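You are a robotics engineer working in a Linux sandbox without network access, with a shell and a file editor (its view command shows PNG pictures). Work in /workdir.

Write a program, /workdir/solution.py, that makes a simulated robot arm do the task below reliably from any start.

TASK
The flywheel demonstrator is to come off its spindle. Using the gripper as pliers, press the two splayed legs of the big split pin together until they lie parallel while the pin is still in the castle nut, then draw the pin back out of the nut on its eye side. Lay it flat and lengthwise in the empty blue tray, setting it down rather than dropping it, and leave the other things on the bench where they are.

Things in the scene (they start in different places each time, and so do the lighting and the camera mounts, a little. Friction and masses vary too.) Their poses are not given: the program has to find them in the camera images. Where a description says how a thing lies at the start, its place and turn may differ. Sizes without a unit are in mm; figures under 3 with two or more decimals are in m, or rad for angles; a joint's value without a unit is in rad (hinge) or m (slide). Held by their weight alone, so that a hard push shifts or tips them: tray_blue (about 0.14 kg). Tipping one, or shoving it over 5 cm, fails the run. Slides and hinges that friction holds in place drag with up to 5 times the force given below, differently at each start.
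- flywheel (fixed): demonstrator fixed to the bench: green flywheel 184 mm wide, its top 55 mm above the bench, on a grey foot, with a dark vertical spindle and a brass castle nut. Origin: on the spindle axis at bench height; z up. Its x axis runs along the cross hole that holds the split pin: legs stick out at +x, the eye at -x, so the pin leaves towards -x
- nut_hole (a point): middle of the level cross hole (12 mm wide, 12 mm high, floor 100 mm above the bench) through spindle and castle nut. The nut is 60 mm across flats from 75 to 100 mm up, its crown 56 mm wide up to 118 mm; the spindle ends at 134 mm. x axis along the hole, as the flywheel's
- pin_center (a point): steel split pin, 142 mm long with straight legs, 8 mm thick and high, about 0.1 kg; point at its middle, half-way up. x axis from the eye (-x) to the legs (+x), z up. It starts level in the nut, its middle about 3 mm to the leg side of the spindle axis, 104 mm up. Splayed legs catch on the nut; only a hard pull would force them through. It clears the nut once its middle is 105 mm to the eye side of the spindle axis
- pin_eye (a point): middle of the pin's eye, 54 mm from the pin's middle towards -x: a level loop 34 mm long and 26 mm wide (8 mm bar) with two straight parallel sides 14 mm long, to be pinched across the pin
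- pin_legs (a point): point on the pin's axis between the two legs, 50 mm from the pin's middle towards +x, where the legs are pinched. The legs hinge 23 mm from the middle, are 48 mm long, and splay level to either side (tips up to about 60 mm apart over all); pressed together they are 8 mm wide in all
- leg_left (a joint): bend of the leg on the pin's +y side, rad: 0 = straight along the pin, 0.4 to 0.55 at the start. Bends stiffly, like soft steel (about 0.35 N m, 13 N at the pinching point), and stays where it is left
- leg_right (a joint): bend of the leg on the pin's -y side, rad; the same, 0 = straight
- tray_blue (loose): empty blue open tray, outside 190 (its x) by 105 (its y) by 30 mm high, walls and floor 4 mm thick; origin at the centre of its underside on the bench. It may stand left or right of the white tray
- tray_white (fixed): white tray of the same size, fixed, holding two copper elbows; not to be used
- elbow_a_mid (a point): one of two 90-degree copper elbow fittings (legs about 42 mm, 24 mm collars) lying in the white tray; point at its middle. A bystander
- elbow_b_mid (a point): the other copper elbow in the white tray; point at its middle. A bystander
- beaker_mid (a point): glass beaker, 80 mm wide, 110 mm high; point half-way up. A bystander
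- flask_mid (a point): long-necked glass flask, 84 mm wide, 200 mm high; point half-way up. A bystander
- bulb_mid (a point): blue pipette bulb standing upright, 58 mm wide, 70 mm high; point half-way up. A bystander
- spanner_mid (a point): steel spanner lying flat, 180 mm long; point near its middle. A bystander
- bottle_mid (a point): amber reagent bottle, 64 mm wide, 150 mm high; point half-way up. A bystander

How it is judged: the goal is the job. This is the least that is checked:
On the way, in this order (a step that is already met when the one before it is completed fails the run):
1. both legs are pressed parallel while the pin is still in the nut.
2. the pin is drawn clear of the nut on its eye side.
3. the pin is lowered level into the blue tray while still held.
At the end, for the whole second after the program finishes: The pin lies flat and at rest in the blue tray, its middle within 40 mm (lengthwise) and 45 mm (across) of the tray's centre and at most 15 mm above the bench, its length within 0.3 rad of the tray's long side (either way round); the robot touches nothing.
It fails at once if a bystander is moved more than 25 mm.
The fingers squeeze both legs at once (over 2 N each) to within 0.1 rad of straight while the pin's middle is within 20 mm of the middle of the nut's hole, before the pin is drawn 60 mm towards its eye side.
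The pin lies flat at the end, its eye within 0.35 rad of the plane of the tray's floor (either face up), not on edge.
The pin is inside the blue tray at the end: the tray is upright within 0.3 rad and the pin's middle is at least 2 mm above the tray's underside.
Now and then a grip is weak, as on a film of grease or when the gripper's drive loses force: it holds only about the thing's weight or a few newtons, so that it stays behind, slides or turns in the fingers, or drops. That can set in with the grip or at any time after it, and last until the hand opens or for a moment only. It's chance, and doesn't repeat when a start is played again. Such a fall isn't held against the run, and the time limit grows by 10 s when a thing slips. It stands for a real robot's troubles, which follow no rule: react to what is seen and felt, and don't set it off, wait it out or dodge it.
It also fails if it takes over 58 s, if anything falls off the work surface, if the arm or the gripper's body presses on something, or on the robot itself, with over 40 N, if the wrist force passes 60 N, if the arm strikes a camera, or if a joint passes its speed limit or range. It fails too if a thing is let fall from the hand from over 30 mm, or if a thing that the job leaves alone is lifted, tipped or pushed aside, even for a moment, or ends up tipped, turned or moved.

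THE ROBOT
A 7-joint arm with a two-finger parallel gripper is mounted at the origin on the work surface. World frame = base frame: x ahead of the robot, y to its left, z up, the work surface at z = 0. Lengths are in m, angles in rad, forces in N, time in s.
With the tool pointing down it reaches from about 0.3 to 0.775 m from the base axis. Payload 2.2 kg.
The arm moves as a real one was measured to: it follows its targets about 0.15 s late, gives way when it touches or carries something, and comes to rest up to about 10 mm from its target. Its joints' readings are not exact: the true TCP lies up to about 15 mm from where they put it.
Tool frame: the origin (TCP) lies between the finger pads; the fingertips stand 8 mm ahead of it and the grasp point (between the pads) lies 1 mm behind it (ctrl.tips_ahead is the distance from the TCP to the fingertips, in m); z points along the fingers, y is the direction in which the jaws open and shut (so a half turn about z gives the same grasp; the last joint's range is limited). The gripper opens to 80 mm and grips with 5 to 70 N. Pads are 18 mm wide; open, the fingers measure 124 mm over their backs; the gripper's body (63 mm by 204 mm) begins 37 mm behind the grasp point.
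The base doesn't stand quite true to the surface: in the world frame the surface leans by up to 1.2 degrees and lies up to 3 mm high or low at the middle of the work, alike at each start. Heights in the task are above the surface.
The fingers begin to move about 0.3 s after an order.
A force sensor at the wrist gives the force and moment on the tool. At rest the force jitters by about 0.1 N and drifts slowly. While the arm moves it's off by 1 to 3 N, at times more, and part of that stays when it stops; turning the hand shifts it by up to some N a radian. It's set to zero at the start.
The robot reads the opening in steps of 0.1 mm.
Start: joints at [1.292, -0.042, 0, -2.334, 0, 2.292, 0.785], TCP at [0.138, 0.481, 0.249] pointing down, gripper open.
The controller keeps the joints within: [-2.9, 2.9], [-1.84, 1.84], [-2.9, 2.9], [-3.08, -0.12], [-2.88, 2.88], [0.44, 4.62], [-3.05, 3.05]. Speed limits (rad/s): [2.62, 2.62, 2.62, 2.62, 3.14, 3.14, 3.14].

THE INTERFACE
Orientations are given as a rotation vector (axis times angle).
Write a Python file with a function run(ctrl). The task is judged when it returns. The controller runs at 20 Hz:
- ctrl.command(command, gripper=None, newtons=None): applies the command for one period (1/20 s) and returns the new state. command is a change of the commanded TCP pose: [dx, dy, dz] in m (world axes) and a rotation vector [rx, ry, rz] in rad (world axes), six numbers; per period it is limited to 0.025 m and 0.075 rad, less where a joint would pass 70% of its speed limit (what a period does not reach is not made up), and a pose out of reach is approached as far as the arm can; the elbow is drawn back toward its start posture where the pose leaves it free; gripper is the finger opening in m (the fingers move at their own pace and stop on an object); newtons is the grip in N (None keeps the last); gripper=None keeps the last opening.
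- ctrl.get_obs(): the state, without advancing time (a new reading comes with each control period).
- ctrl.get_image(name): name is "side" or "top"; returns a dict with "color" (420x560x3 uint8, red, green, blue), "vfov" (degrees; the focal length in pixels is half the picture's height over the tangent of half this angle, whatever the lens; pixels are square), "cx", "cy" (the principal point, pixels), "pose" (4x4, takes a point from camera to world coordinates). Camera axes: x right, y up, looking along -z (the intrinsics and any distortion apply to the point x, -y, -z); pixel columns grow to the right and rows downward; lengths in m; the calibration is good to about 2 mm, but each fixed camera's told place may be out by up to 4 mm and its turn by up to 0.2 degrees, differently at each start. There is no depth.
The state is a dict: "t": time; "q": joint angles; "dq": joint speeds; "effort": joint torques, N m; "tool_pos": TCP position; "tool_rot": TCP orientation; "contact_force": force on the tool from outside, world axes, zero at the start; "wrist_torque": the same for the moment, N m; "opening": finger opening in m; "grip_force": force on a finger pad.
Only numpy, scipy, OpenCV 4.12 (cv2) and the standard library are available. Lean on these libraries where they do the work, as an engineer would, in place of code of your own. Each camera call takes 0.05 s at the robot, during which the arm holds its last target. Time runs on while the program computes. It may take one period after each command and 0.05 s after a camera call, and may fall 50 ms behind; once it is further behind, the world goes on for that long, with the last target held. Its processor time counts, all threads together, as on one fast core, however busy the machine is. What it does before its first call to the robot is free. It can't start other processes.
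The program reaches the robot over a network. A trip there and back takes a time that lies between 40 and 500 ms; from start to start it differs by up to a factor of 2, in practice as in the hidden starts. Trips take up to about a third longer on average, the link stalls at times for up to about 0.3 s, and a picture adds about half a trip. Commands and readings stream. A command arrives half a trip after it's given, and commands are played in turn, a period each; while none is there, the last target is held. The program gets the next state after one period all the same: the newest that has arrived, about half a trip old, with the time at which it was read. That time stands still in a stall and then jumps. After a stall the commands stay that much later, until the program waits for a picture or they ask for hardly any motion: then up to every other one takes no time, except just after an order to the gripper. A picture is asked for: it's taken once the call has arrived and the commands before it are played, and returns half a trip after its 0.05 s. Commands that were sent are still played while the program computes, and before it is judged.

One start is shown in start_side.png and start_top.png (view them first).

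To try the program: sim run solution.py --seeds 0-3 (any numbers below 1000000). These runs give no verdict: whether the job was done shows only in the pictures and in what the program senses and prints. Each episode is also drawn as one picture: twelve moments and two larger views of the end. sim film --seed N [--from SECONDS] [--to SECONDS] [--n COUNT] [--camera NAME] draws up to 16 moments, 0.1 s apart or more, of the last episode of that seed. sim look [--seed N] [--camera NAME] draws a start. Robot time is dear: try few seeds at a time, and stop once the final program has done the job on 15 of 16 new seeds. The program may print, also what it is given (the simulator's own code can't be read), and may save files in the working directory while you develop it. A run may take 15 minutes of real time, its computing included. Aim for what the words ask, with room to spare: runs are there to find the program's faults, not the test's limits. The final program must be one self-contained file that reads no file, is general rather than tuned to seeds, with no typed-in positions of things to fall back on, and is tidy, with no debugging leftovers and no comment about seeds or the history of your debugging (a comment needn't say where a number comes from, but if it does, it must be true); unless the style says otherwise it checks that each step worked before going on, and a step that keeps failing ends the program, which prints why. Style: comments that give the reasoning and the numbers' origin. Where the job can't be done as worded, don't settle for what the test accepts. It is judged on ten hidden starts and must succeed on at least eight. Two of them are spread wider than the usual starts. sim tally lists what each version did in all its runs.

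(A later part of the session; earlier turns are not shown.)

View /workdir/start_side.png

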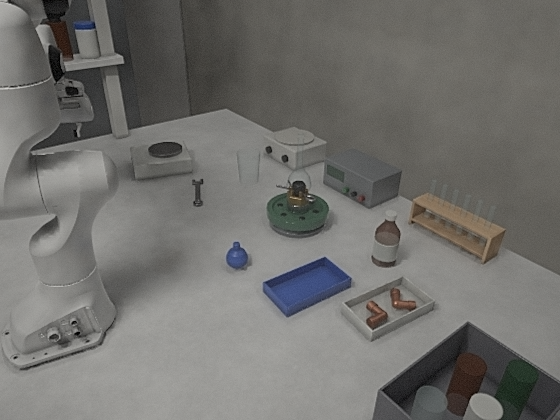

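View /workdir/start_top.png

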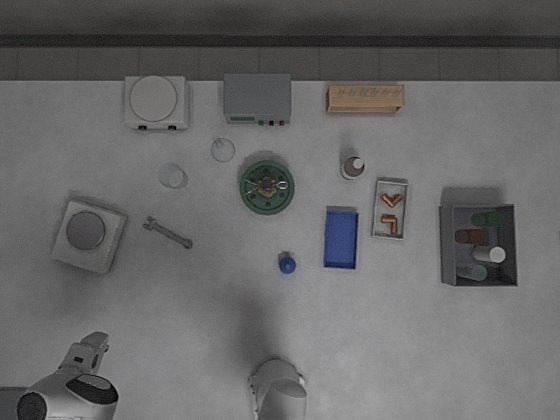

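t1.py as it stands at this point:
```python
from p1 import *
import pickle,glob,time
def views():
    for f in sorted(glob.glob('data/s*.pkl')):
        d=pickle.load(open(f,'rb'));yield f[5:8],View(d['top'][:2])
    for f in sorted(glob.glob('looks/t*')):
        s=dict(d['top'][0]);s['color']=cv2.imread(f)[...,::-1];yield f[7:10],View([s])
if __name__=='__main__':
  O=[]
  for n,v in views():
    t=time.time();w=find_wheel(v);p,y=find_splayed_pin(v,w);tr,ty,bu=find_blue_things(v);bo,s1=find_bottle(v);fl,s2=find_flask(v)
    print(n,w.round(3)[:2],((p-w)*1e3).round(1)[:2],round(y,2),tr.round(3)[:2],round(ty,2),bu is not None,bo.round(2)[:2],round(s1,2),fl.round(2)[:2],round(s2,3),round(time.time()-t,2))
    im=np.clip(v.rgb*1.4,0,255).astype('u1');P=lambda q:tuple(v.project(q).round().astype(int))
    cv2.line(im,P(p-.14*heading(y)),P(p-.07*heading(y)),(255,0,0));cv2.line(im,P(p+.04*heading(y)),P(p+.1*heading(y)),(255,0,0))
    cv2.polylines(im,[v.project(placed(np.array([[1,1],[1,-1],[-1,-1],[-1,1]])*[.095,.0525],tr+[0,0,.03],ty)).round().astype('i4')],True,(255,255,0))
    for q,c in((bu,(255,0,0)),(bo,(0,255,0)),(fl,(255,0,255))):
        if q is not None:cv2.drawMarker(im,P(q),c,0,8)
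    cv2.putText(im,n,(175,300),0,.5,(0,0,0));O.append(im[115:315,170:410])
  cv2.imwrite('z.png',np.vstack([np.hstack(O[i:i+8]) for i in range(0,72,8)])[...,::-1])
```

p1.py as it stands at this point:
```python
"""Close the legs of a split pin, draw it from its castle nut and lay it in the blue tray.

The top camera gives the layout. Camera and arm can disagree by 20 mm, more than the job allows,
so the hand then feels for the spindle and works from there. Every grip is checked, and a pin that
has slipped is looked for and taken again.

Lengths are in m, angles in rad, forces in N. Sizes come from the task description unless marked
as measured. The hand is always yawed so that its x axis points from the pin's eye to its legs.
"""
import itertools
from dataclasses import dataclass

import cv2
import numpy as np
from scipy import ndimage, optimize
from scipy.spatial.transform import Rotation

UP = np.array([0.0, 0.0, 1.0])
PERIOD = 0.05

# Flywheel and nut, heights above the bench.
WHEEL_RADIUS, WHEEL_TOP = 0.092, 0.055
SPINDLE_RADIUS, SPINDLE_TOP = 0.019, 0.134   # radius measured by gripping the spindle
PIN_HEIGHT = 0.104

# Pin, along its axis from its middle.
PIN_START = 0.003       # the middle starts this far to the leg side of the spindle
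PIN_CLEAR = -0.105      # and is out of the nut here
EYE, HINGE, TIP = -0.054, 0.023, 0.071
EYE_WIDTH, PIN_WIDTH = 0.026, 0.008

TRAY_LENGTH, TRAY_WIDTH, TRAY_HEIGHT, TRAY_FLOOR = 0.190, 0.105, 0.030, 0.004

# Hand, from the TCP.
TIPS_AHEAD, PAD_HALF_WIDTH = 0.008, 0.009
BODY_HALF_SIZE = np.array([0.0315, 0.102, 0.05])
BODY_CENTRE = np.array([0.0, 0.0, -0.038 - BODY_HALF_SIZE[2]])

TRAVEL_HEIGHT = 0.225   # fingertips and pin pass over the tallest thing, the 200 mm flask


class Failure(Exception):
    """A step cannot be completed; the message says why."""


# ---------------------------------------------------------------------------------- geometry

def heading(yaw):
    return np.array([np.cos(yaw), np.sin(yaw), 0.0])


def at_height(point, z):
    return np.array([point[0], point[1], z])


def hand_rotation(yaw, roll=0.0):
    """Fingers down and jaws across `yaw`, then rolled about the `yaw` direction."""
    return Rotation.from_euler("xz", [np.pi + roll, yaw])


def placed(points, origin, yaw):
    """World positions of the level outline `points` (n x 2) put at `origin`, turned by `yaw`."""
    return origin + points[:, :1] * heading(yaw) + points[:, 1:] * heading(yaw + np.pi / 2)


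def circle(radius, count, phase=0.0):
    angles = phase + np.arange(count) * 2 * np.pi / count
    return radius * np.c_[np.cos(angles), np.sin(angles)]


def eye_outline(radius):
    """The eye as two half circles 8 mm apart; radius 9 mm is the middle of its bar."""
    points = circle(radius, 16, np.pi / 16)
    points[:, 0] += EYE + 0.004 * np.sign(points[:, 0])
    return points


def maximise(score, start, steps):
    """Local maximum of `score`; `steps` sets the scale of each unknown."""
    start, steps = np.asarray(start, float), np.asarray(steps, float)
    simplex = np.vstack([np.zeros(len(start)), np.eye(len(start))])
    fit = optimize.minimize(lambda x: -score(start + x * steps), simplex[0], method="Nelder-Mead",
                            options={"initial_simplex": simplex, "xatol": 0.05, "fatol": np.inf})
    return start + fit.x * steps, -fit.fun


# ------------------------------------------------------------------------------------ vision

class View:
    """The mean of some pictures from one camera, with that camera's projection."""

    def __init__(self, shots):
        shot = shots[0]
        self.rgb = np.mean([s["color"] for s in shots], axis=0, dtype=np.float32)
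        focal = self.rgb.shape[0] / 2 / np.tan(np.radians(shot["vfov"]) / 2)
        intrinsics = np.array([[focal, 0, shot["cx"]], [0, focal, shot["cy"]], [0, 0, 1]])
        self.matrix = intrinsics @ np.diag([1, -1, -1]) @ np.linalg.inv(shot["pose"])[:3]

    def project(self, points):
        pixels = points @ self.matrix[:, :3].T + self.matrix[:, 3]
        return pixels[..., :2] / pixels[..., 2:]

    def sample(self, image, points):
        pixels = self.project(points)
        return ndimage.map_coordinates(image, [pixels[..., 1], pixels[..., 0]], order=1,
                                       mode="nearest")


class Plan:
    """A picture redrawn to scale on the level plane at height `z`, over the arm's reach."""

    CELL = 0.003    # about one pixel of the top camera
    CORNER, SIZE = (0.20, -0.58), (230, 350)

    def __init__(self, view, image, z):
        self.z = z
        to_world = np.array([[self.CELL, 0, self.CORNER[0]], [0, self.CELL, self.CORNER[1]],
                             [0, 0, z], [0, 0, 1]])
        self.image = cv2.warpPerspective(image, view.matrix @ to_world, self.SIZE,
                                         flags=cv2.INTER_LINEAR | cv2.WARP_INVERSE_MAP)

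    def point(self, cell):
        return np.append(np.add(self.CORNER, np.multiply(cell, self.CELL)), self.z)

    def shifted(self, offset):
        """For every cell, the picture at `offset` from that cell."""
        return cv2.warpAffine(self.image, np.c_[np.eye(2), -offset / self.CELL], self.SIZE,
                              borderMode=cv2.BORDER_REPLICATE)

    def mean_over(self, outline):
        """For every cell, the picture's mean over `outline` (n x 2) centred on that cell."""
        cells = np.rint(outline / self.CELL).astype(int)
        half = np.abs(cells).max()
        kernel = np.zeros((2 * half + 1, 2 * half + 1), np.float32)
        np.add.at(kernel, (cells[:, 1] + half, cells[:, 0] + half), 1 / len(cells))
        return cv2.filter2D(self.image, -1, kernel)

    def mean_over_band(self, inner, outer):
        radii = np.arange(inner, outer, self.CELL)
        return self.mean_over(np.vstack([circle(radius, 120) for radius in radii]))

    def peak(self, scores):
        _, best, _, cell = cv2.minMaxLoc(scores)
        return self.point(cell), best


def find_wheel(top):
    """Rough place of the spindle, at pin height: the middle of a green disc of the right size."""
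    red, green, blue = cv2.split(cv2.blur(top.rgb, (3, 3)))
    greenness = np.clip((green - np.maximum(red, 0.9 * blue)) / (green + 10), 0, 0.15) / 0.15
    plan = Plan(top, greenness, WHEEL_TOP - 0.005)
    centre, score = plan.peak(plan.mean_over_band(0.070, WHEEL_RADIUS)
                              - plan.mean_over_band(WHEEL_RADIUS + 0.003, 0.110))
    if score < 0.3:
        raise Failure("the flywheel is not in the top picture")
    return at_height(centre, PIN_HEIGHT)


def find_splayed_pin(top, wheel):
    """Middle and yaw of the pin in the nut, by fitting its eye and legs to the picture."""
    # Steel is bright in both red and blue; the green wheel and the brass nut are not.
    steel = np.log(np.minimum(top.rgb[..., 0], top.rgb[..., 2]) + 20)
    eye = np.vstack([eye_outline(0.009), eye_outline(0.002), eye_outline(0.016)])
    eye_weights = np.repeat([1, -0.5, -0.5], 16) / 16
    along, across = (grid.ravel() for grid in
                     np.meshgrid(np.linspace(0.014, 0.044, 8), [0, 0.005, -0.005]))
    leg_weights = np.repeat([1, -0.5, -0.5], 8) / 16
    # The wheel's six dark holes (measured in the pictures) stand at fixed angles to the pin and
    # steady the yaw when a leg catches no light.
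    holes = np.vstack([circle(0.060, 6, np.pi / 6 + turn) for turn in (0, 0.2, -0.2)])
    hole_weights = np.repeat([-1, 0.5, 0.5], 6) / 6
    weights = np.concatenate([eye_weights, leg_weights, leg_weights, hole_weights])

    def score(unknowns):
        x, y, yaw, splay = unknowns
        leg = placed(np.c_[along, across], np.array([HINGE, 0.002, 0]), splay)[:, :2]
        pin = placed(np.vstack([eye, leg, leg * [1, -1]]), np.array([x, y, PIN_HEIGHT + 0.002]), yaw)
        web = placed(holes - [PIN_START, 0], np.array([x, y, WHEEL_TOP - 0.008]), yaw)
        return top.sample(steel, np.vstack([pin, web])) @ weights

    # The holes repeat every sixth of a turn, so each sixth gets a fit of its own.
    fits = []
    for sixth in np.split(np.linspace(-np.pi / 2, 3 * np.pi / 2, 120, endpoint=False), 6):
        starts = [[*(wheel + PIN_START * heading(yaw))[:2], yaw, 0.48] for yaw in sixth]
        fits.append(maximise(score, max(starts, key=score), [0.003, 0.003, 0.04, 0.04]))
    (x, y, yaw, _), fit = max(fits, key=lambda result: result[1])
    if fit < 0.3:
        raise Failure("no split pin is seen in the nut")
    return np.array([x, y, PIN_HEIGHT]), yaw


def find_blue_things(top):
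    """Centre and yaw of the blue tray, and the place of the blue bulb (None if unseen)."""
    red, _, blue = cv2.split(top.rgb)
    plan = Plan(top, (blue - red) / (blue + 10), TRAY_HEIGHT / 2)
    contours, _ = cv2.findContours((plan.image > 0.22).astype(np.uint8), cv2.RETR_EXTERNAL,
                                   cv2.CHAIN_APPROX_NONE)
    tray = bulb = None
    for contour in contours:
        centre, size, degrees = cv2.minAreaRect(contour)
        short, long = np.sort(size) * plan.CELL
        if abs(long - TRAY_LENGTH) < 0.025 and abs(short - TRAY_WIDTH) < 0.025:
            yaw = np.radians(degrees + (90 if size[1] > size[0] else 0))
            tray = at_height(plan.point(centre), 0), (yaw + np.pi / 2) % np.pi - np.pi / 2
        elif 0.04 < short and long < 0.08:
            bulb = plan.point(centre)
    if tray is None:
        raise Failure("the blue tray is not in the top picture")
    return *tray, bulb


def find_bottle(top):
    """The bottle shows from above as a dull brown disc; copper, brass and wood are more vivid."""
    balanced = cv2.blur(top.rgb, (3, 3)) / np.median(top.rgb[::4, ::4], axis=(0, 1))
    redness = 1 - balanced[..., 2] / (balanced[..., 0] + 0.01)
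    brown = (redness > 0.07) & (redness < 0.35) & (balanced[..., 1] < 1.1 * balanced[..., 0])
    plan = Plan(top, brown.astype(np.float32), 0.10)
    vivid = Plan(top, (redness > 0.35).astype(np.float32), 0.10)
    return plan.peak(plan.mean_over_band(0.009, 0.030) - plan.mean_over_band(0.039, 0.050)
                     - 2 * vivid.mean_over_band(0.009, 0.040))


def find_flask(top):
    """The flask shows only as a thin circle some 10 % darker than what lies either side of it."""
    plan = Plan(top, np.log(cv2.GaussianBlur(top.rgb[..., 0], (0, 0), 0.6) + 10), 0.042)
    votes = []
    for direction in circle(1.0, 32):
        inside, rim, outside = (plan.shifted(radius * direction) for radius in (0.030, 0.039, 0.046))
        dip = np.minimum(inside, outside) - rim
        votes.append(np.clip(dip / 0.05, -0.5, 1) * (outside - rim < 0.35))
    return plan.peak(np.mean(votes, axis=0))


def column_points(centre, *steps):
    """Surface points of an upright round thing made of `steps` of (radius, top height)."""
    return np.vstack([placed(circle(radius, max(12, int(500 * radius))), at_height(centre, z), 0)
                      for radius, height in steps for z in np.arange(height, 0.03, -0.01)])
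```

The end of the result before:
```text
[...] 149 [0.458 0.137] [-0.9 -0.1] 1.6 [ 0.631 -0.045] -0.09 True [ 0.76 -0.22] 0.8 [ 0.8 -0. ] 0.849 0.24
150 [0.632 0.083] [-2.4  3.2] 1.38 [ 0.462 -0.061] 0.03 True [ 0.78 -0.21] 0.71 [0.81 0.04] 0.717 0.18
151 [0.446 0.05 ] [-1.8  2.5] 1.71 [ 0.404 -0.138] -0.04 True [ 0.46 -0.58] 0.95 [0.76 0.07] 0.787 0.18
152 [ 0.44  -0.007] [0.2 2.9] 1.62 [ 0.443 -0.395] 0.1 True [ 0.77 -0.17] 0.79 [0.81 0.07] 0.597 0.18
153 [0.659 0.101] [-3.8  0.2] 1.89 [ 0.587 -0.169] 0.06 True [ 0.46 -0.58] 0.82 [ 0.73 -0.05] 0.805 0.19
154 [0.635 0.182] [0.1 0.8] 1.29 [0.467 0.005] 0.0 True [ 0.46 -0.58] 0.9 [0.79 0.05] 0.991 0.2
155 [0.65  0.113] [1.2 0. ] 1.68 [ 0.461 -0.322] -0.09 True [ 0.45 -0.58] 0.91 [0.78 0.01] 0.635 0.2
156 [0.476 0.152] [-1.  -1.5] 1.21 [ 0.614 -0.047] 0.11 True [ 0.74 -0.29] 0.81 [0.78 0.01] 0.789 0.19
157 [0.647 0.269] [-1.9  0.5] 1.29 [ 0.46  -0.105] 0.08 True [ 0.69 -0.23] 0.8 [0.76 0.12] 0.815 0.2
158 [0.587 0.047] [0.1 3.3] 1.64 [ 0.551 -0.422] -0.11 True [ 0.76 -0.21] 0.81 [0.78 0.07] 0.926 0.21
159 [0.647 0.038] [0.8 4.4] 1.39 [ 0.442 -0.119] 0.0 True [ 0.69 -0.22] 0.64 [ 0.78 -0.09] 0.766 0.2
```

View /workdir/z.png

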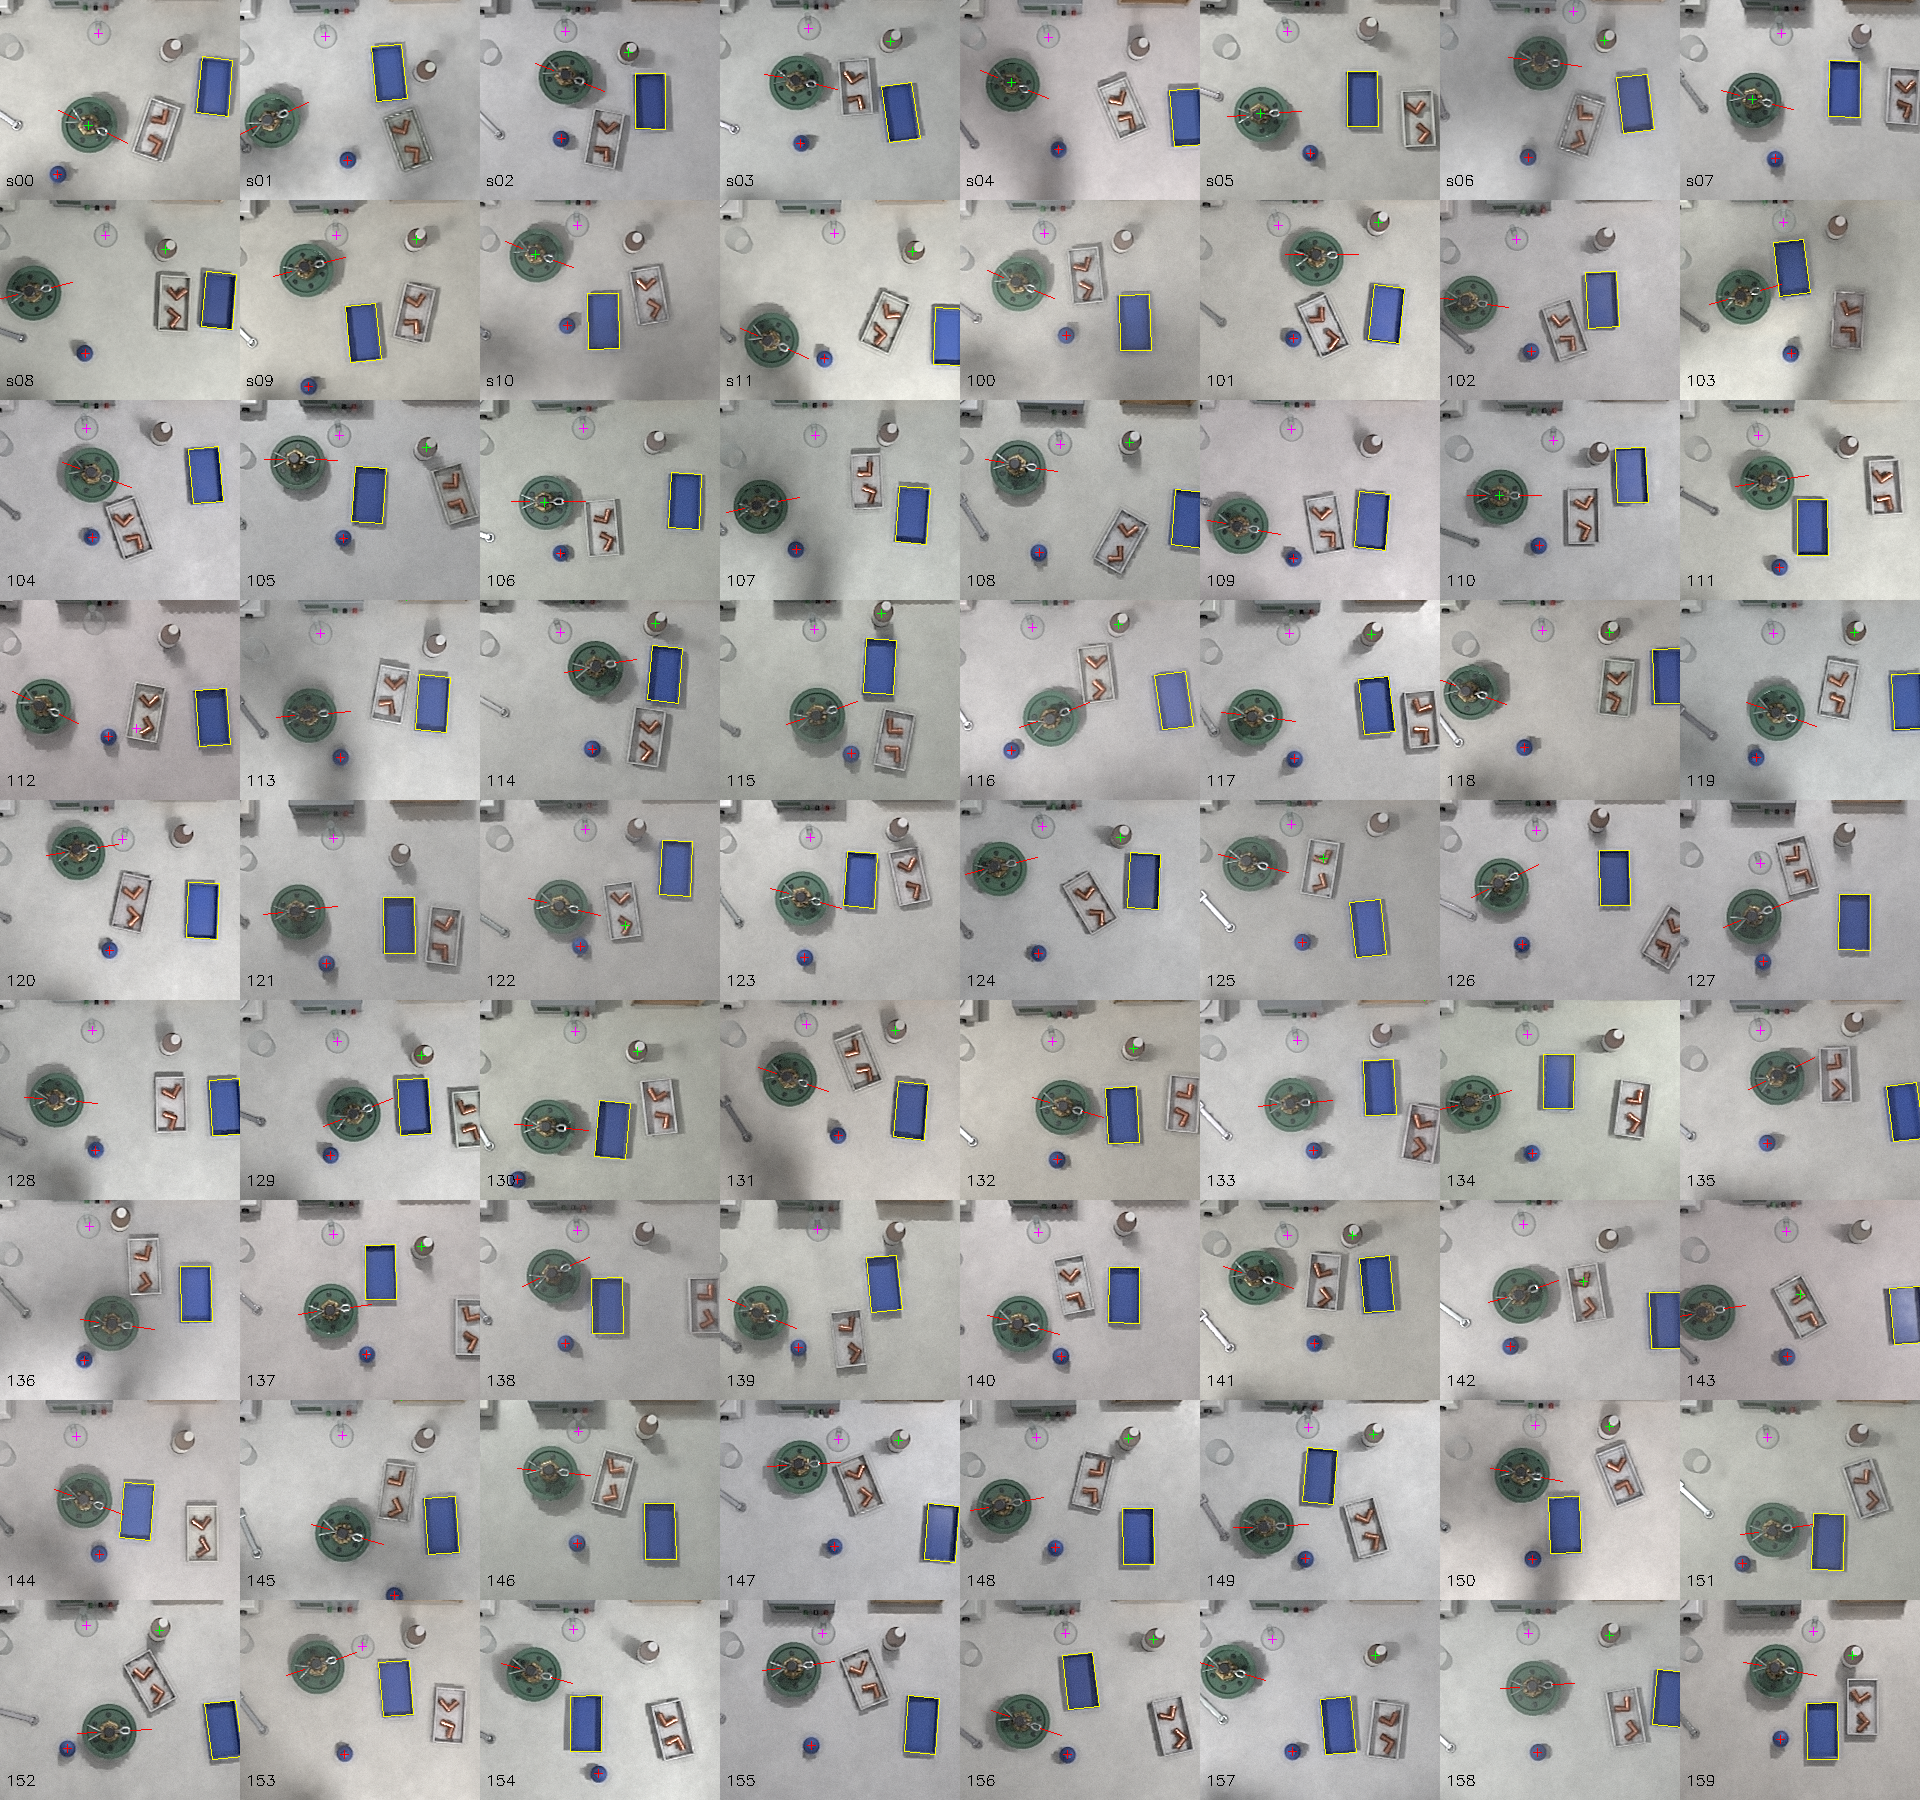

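```bash
cd /workdir; python3 - <<'E'
s=open('p1.py').read()
a=s.index('def find_bottle');b=s.index('def find_flask')
s=s[:a]+'''def find_bottle(top):
    """The bottle shows from above as a dull brown shoulder with a lighter cap on it."""
    balanced = cv2.blur(top.rgb, (3, 3)) / np.median(top.rgb[::4, ::4], axis=(0, 1))
    redness = 1 - balanced[..., 2] / (balanced[..., 0] + 0.01)
    # Copper, brass and wood are more vivid than the amber glass and count against a place.
    brown = Plan(top, np.select([redness > 0.28, redness > 0.06], [-1, 1]).astype(np.float32), 0.10)
    shoulder = brown.mean_over_band(0.009, 0.030) - np.abs(brown.mean_over_band(0.039, 0.050))
    light = Plan(top, np.log(balanced[..., 1] + 0.1), 0.15)
    cap = light.mean_over_band(0.003, 0.012) - light.mean_over_band(0.018, 0.024)
    return brown.peak(np.minimum(shoulder, 3 * cap))


'''+s[b:]
a=s.index('    def score(unknowns):');b=s.index('    if fit < 0.3')
s=s[:a]+'''    def score(x, y, yaw, left=0.48, right=0.48):
        """Fit of the model; x and y may be arrays of places to try."""
        legs = [placed(np.c_[along, across], np.array([HINGE, 0.002, 0]), splay)[:, :2] * [1, side]
                for splay, side in ((left, 1), (right, -1))]
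        pin = placed(np.vstack([eye, *legs]), (PIN_HEIGHT + 0.002) * UP, yaw)
        web = placed(holes - [PIN_START, 0], (WHEEL_TOP - 0.008) * UP, yaw)
        middles = np.stack([x, y, 0 * x], axis=-1)
        return top.sample(steel, middles[..., None, :] + np.vstack([pin, web])) @ weights

    # The thin legs make many local maxima, so the whole range is searched before refining.
    shifts = np.linspace(-0.0075, 0.0075, 7)
    xs, ys = (grid.ravel() for grid in np.meshgrid(wheel[0] + shifts, wheel[1] + shifts))
    yaws = np.arange(-np.pi / 2, 3 * np.pi / 2, 0.04)
    scores = np.array([score(xs, ys, yaw) for yaw in yaws])
    turn, place = np.unravel_index(scores.argmax(), scores.shape)
    (x, y, yaw, _, _), fit = maximise(lambda unknowns: score(*unknowns),
                                      [xs[place], ys[place], yaws[turn], 0.48, 0.48],
                                      [0.001, 0.001, 0.02, 0.04, 0.04])
'''+s[b:]
open('p1.py','w').write(s)
E
python3 t1.py | awk '{printf "%s\n",$0}' | sed 's/True//' | cut -c1-130
python3 - <<'E'
from t1 import *
O=[]
for n,v in views():
    p,y=find_splayed_pin(v,find_wheel(v));g=np.stack(np.meshgrid(np.linspace(-.085,.085,238),np.linspace(.05,-.05,140)),-1).reshape(-1,2)
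    im=np.stack([v.sample(v.rgb[...,k],placed(g,p,y)).reshape(140,238) for k in range(3)],-1);im=np.clip(im*2,0,255).astype('u1');im[70,::4]=(255,0,0);cv2.putText(im,n,(2,12),0,.4,(255,255,0));O.append(im)
cv2.imwrite('z2.png',np.vstack([np.hstack(O[i:i+8]) for i in range(0,72,8)])[...,::-1])
E
```

View /workdir/z2.png

```text
s00 [0.47  0.038] [-0.3  4.3] 1.12 [ 0.595 -0.385] -0.12  [ 0.71 -0.23] 0.66 [0.78 0.01] 0.857 0.22
s01 [0.485 0.242] [-3.9  3.6] 1.97 [ 0.64  -0.154] 0.07  [ 0.63 -0.26] 0.83 [0.77 0.06] 0.922 0.24
s02 [0.626 0.05 ] [2.1 4.7] 1.17 [ 0.552 -0.239] 0.0  [ 0.7  -0.15] 0.79 [0.79 0.06] 0.89 0.22
s03 [0.599 0.083] [-0.9  2.8] 1.35 [ 0.494 -0.266] 0.12  [ 0.73 -0.23] 0.78 [0.78 0.04] 0.829 0.22
s04 [0.602 0.182] [1.1 3.8] 1.17 [ 0.5   -0.412] 0.06  [ 0.72 -0.23] 0.72 [0.77 0.07] 0.882 0.22
s05 [0.476 0.158] [0.2 2.9] 1.66 [ 0.537 -0.185] 0.02  [ 0.77 -0.19] 0.69 [0.76 0.08] 0.778 0.22
s06 [ 0.677 -0.001] [-2.   5.1] 1.44 [ 0.545 -0.323] 0.12  [ 0.74 -0.21] 0.83 [ 0.86 -0.11] 0.776 0.21
s07 [0.542 0.113] [-0.7  2.4] 1.34 [ 0.59  -0.191] 0.0  [ 0.76 -0.23] 0.72 [0.77 0.03] 0.648 0.23
s08 [0.563 0.218] [-2.4  2.1] 1.82 [ 0.555 -0.413] -0.08  [ 0.71 -0.21] 0.78 [ 0.77 -0.02] 0.798 0.22
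s09 [0.659 0.119] [-0.6  5.7] 1.79 [ 0.444 -0.066] 0.07  [ 0.75 -0.25] 0.72 [0.78 0.02] 0.558 0.23
s10 [0.671 0.149] [0.3 3.5] 1.24 [ 0.454 -0.083] 0.05  [ 0.71 -0.17] 0.71 [0.78 0.01] 0.591 0.22
s11 [0.413 0.188] [-0.7  0.6] 1.16 [ 0.42  -0.415] -0.06  [ 0.7  -0.28] 0.82 [ 0.78 -0.02] 0.884 0.26
100 [0.602 0.164] [1.2 3.4] 1.14 [ 0.468 -0.23 ] 0.0  [ 0.73 -0.18] 0.69 [0.78 0.08] 0.876 0.24
101 [ 0.689 -0.031] [-0.6  1.2] 1.59 [ 0.498 -0.271] -0.14  [ 0.8  -0.24] 0.75 [0.81 0.1 ] 0.792 0.23
102 [0.539 0.26 ] [0.7 3.3] 1.42 [ 0.547 -0.189] 0.03  [ 0.75 -0.19] 0.7 [0.76 0.1 ] 0.851 0.23
103 [0.56  0.149] [-5.3  4. ] 1.87 [ 0.66  -0.016] 0.11  [ 0.78 -0.17] 0.8 [0.82 0.01] 0.488 0.25
104 [0.632 0.053] [-0.6 -1.8] 1.2 [ 0.632 -0.34 ] 0.06  [ 0.76 -0.18] 0.81 [0.8  0.07] 0.85 0.22
105 [0.674 0.167] [2.1 4.9] 1.55 [ 0.566 -0.074] -0.08  [ 0.71 -0.26] 0.76 [0.77 0.03] 0.885 0.22
106 [0.539 0.14 ] [-1.1  5.6] 1.55 [ 0.542 -0.336] -0.07  [ 0.73 -0.23] 0.68 [0.8  0.01] 0.904 0.22
107 [0.527 0.227] [-2.5  0.4] 1.75 [ 0.494 -0.292] -0.1  [ 0.76 -0.2 ] 0.76 [0.77 0.04] 0.83 0.25
108 [0.659 0.167] [0.6 0.8] 1.4 [ 0.481 -0.414] -0.12  [ 0.73 -0.21] 0.71 [0.74 0.02] 0.798 0.24
109 [0.461 0.227] [-3.5 -1.8] 1.41 [ 0.476 -0.222] -0.1  [ 0.72 -0.21] 0.75 [0.79 0.05] 0.869 0.22
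110 [0.557 0.158] [0.3 1.3] 1.58 [ 0.632 -0.291] 0.02  [ 0.69 -0.17] 0.75 [ 0.75 -0.02] 0.777 0.22
111 [0.605 0.068] [-0.7  0.2] 1.69 [ 0.455 -0.086] 0.0  [ 0.72 -0.2 ] 0.7 [0.77 0.1 ] 0.754 0.26
112 [0.527 0.215] [0.1 2.5] 1.12 [ 0.486 -0.36 ] 0.05  [ 0.75 -0.21] 0.78 [ 0.45 -0.1 ] 0.284 0.23
113 [0.497 0.128] [-2.3  1.8] 1.65 [ 0.534 -0.293] -0.09  [ 0.72 -0.29] 0.73 [0.78 0.09] 0.882 0.24
114 [ 0.653 -0.028] [-1.2  2.6] 1.72 [ 0.635 -0.27 ] -0.12  [ 0.8  -0.23] 0.81 [0.78 0.09] 0.786 0.23
115 [0.494 0.035] [-1.2 -0.8] 1.88 [ 0.664 -0.183] -0.08  [ 0.83 -0.19] 0.76 [0.79 0.04] 0.833 0.21
116 [0.485 0.056] [-4.2  0.2] 2.01 [ 0.543 -0.365] 0.11  [ 0.79 -0.17] 0.77 [0.8  0.12] 0.819 0.21
117 [0.491 0.176] [0.9 1.3] 1.43 [ 0.529 -0.238] 0.09  [ 0.76 -0.22] 0.84 [0.78 0.06] 0.648 0.23
118 [0.575 0.257] [-2.6  5.7] 1.31 [ 0.628 -0.42 ] 0.0  [ 0.76 -0.21] 0.77 [0.79 0.01] 0.844 0.23
119 [0.503 0.035] [-0.8  1.6] 1.23 [ 0.541 -0.414] 0.02  [ 0.76 -0.22] 0.81 [0.78 0.05] 0.811 0.23
120 [0.707 0.098] [0.1 1.8] 1.68 [ 0.509 -0.326] -0.07  [ 0.76 -0.25] 0.83 [ 0.76 -0.05] 0.827 0.24
121 [0.509 0.167] [-1.3  3.4] 1.67 [ 0.46  -0.176] 0.0  [ 0.69 -0.17] 0.69 [0.76 0.05] 0.528 0.23
122 [0.524 0.089] [1.4 4.9] 1.31 [ 0.657 -0.308] -0.07  [ 0.78 -0.16] 0.7 [0.79 0.01] 0.788 0.22
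123 [0.551 0.086] [1.9 0.6] 1.28 [ 0.618 -0.115] -0.08  [ 0.78 -0.23] 0.78 [0.76 0.06] 0.756 0.22
124 [0.656 0.23 ] [-2.6  4. ] 1.76 [ 0.612 -0.266] -0.07  [ 0.75 -0.18] 0.81 [0.8  0.08] 0.909 0.22
125 [0.671 0.194] [-1.9  1.4] 1.31 [ 0.45  -0.207] 0.09  [ 0.79 -0.24] 0.77 [0.81 0.05] 0.911 0.22
126 [0.599 0.155] [-1.8  0.4] 2.0 [ 0.623 -0.233] 0.0  [ 0.81 -0.17] 0.85 [0.79 0.04] 0.771 0.23
127 [0.491 0.113] [-1.   0.5] 1.93 [ 0.471 -0.229] -0.03  [ 0.76 -0.19] 0.79 [0.67 0.09] 0.826 0.23
128 [0.548 0.17 ] [-4.1  0.2] 1.48 [ 0.521 -0.407] 0.03  [ 0.73 -0.21] 0.75 [0.79 0.05] 0.798 0.23
129 [ 0.5   -0.019] [-4.7  2.1] 1.93 [ 0.524 -0.23 ] 0.04  [ 0.69 -0.25] 0.82 [0.75 0.03] 0.782 0.23
130 [0.458 0.131] [0.5 5.9] 1.45 [ 0.446 -0.085] -0.1  [ 0.7  -0.17] 0.71 [0.78 0.04] 0.878 0.23
131 [0.617 0.128] [-0.2  0.7] 1.24 [ 0.509 -0.286] -0.11  [ 0.77 -0.23] 0.74 [0.81 0.07] 0.977 0.22
132 [0.521 0.014] [1.6 3.5] 1.29 [ 0.494 -0.188] 0.03  [ 0.71 -0.22] 0.76 [0.75 0.05] 0.828 0.22
133 [0.53  0.053] [-0.4  5.6] 1.64 [ 0.589 -0.249] 0.02  [ 0.76 -0.24] 0.72 [0.75 0.03] 0.749 0.21
134 [0.539 0.251] [-2.4  0.6] 1.84 [ 0.612 -0.04 ] -0.02  [ 0.74 -0.22] 0.76 [0.78 0.07] 0.784 0.22
135 [0.623 0.032] [-2.5  3. ] 2.0 [ 0.504 -0.402] 0.1  [ 0.79 -0.22] 0.77 [0.79 0.09] 0.95 0.22
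136 [ 0.467 -0.013] [-2.6  0.9] 1.45 [ 0.566 -0.305] 0.0  [ 0.81 -0.05] 0.77 [0.8  0.06] 0.751 0.23
137 [0.509 0.056] [0.4 2.9] 1.69 [ 0.644 -0.116] 0.0  [ 0.71 -0.25] 0.76 [0.78 0.05] 0.783 0.21
138 [0.629 0.113] [-1.8  5.4] 1.98 [ 0.528 -0.068] 0.0  [ 0.76 -0.19] 0.7 [0.79 0.03] 0.845 0.23
139 [0.503 0.224] [3.3 3.2] 1.14 [ 0.603 -0.196] 0.08  [ 0.76 -0.23] 0.78 [0.79 0.03] 0.463 0.24
140 [0.467 0.158] [-0.8  3.1] 1.35 [ 0.564 -0.196] -0.03  [ 0.8 -0.2] 0.79 [0.78 0.1 ] 0.787 0.22
141 [0.623 0.173] [0.1 4.2] 1.27 [ 0.601 -0.241] 0.06  [ 0.76 -0.15] 0.69 [0.77 0.07] 0.864 0.3
142 [0.563 0.092] [-5.1  0.9] 1.97 [ 0.476 -0.404] 0.0  [ 0.74 -0.2 ] 0.74 [0.81 0.08] 0.855 0.23
143 [0.506 0.272] [-1.4 -0.3] 1.72 [ 0.493 -0.41 ] 0.06  [ 0.77 -0.25] 0.66 [0.78 0.  ] 0.757 0.22
144 [0.545 0.077] [-1.6  0.9] 1.22 [ 0.509 -0.103] -0.1  [ 0.74 -0.25] 0.79 [0.77 0.11] 0.809 0.22
145 [0.434 0.014] [1.2 5.3] 1.31 [ 0.459 -0.321] 0.04  [ 0.74 -0.25] 0.8 [0.77 0.02] 0.95 0.23
146 [0.638 0.125] [2.  3.9] 1.43 [ 0.44  -0.247] 0.0  [ 0.78 -0.2 ] 0.72 [0.78 0.03] 0.383 0.22
147 [0.659 0.092] [-0.1  1.8] 1.62 [ 0.433 -0.388] -0.11  [ 0.74 -0.24] 0.78 [ 0.76 -0.04] 0.757 0.23
148 [0.527 0.212] [-1.2  2.6] 1.75 [ 0.422 -0.241] 0.0  [ 0.75 -0.21] 0.72 [0.76 0.1 ] 0.914 0.23
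149 [0.458 0.137] [0.6 1.1] 1.57 [ 0.631 -0.045] -0.09  [ 0.76 -0.22] 0.8 [ 0.8 -0. ] 0.849 0.22
150 [0.632 0.083] [-2.1  3.2] 1.38 [ 0.462 -0.061] 0.03  [ 0.78 -0.21] 0.73 [0.81 0.04] 0.717 0.23
151 [0.446 0.05 ] [-1.9  2.3] 1.71 [ 0.404 -0.138] -0.04  [ 0.76 -0.23] 0.77 [0.76 0.07] 0.787 0.22
152 [ 0.44  -0.007] [-0.1  2.8] 1.62 [ 0.443 -0.395] 0.1  [ 0.78 -0.18] 0.78 [0.81 0.07] 0.597 0.22
153 [0.659 0.101] [-0.8 -0.1] 1.83 [ 0.587 -0.169] 0.06  [ 0.75 -0.23] 0.76 [ 0.73 -0.05] 0.805 0.24
154 [0.635 0.182] [0.7 0.2] 1.27 [0.467 0.005] 0.0  [ 0.7 -0.2] 0.71 [0.79 0.05] 0.991 0.24
155 [0.65  0.113] [2.2 0.4] 1.66 [ 0.461 -0.322] -0.09  [ 0.75 -0.23] 0.8 [0.78 0.01] 0.635 0.24
156 [0.476 0.152] [ 0.9 -1.6] 1.18 [ 0.614 -0.047] 0.11  [ 0.74 -0.29] 0.79 [0.78 0.01] 0.789 0.24
157 [0.647 0.269] [-1.1 -0.4] 1.27 [ 0.46  -0.105] 0.08  [ 0.69 -0.23] 0.83 [0.76 0.12] 0.815 0.24
158 [0.587 0.047] [0.3 3.2] 1.63 [ 0.551 -0.422] -0.11  [ 0.76 -0.21] 0.81 [0.78 0.07] 0.926 0.28
159 [0.647 0.038] [1. 4.] 1.38 [ 0.442 -0.119] 0.0  [ 0.69 -0.22] 0.67 [ 0.78 -0.09] 0.766 0.23
```

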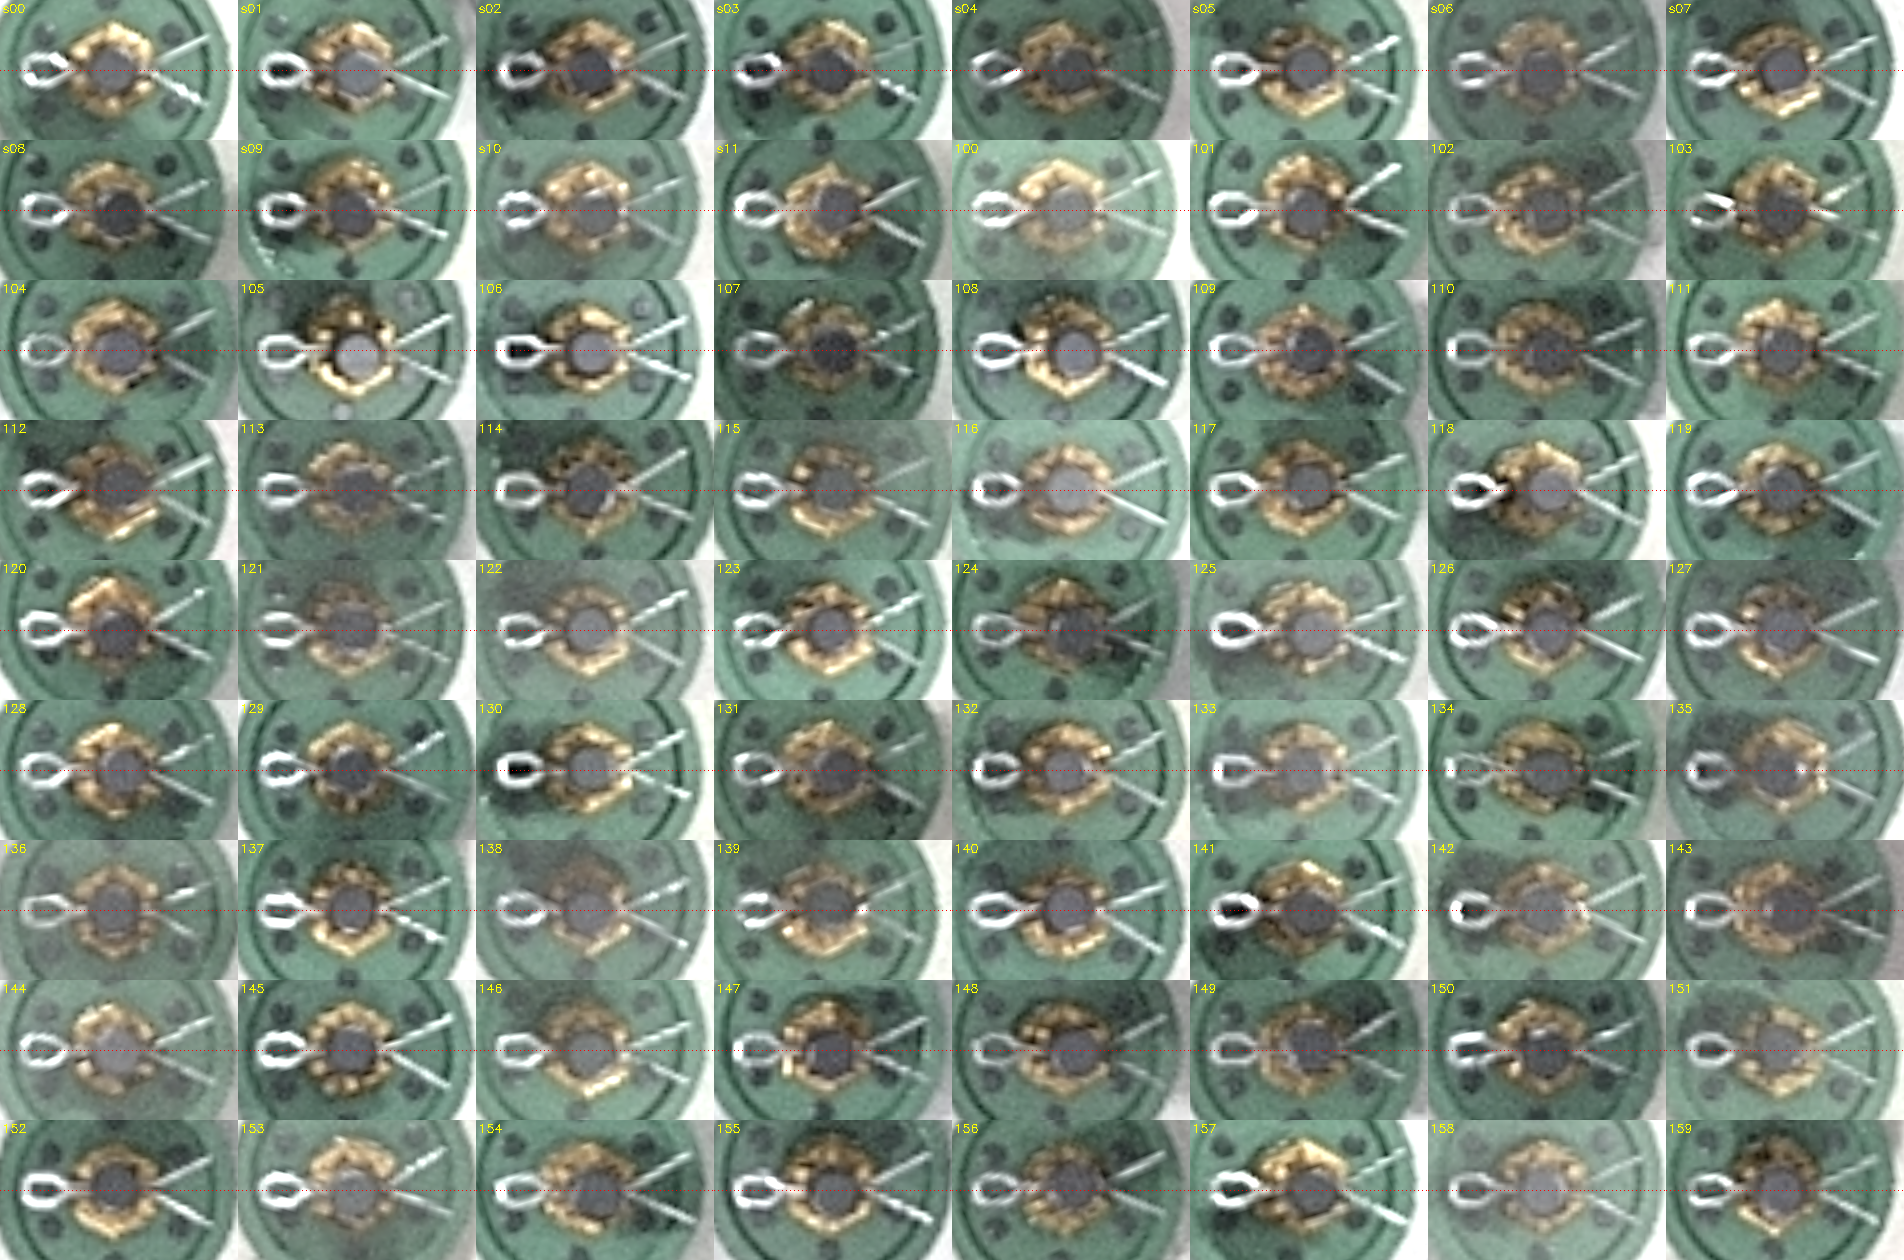

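```bash
cd /workdir; cat > t2.py <<'E'
from t1 import *
def clr(obs,p,R):
    q=R.inv().apply(obs-p)-BODY_CENTRE;d=np.abs(q)-BODY_HALF_SIZE
    return (np.linalg.norm(np.maximum(d,0),axis=1)+np.minimum(d.max(1),0)).min()
for n,v in views():
    w=find_wheel(v);p,y=find_splayed_pin(v,w);tr,ty,bu=find_blue_things(v);bo,s1=find_bottle(v);fl,s2=find_flask(v)
    S=p-.003*heading(y)
    obs=np.vstack([column_points(fl,(.042,.085),(.013,.2)),column_points(bo,(.032,.115),(.016,.15)),column_points(bu,(.029,.05),(.012,.07))])
    obs2=np.vstack([obs,column_points(S,(.092,.055),(.035,.118))])
    def draw(A,r):return min(clr(obs,S-a*heading(y),hand_rotation(y,r)) for a in np.linspace(.05,A,8))
    D=[[int(1e3*max(draw(A,r) for r in rs)) for rs in([0],[-.4,.4],[-.7,.7])] for A in(.17,.126,.106)]
    def pl(g,lat):return int(1e3*max(clr(obs2,placed(np.array([[a+g*np.cos(f),b]]),tr+[0,0,.009],ty)[0],hand_rotation(ty+f+d)) for f in(0,np.pi) for d in(-.15,0,.15) for a in(-.008,0,.008) for b in(-lat,0,lat)))
    P=[pl(-.054,.005),pl(-.011,.012)];leg=int(1e3*min(clr(obs,S+a*heading(y),hand_rotation(y)) for a in(0,.03,.065)))
    if D[0][0]<20 or min(P)<20 or leg<20:print(n,'flask',(Rotation.from_euler('z',-y).apply(fl-S)*1e3).round()[:2],D,P,leg)
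E
python3 t2.py
```

```text
s01 flask [-278. -191.] [[95, 99, 81], [122, 104, 92], [135, 121, 110]] [30, -5] 184
s06 flask [ -88. -196.] [[-7, 26, 54], [27, 42, 66], [41, 57, 77]] [204, 177] 88
s09 flask [-128.  -94.] [[-20, 2, 28], [-20, 2, 28], [-17, 2, 28]] [114, 135] 79
s10 flask [ -93. -147.] [[32, 54, 54], [32, 54, 57], [32, 54, 64]] [36, 9] 63
101 flask [ 128. -123.] [[-5, 30, 59], [32, 49, 73], [46, 65, 85]] [167, 140] 25
105 flask [-141.  -97.] [[-17, 5, 30], [-16, 5, 30], [-8, 6, 31]] [63, 86] 88
108 flask [-126. -104.] [[-10, 12, 37], [-10, 12, 37], [-10, 12, 37]] [268, 234] 77
114 flask [ 100. -146.] [[7, 37, 68], [41, 62, 86], [57, 78, 99]] [58, 61] 31
120 flask [-156.  -30.] [[-30, -30, -24], [-14, -14, -14], [5, 5, 5]] [199, 208] 100
124 flask [-174. -118.] [[3, 25, 51], [9, 29, 53], [26, 40, 61]] [144, 103] 116
126 flask [-186. -123.] [[7, 30, 56], [22, 39, 61], [40, 52, 71]] [192, 150] 120
137 flask [ -41. -263.] [[86, 102, 79], [86, 102, 79], [86, 102, 79]] [10, 35] 108
138 flask [-140. -113.] [[-1, 21, 46], [-1, 21, 46], [0, 21, 46]] [45, 45] 88
144 flask [ 109. -202.] [[81, 116, 103], [81, 116, 103], [81, 116, 103]] [8, 1] 82
147 flask [-135.  -89.] [[-25, -1, 22], [-23, -1, 22], [-13, -1, 22]] [233, 248] 84
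151 flask [ -25. -319.] [[144, 157, 124], [144, 158, 124], [144, 158, 124]] [25, 12] 73
153 flask [-166.  -30.] [[-31, -31, -24], [-3, -3, -3], [16, 16, 16]] [116, 99] 108
155 flask [-108. -117.] [[2, 25, 50], [2, 25, 50], [2, 25, 50]] [248, 247] 65
```

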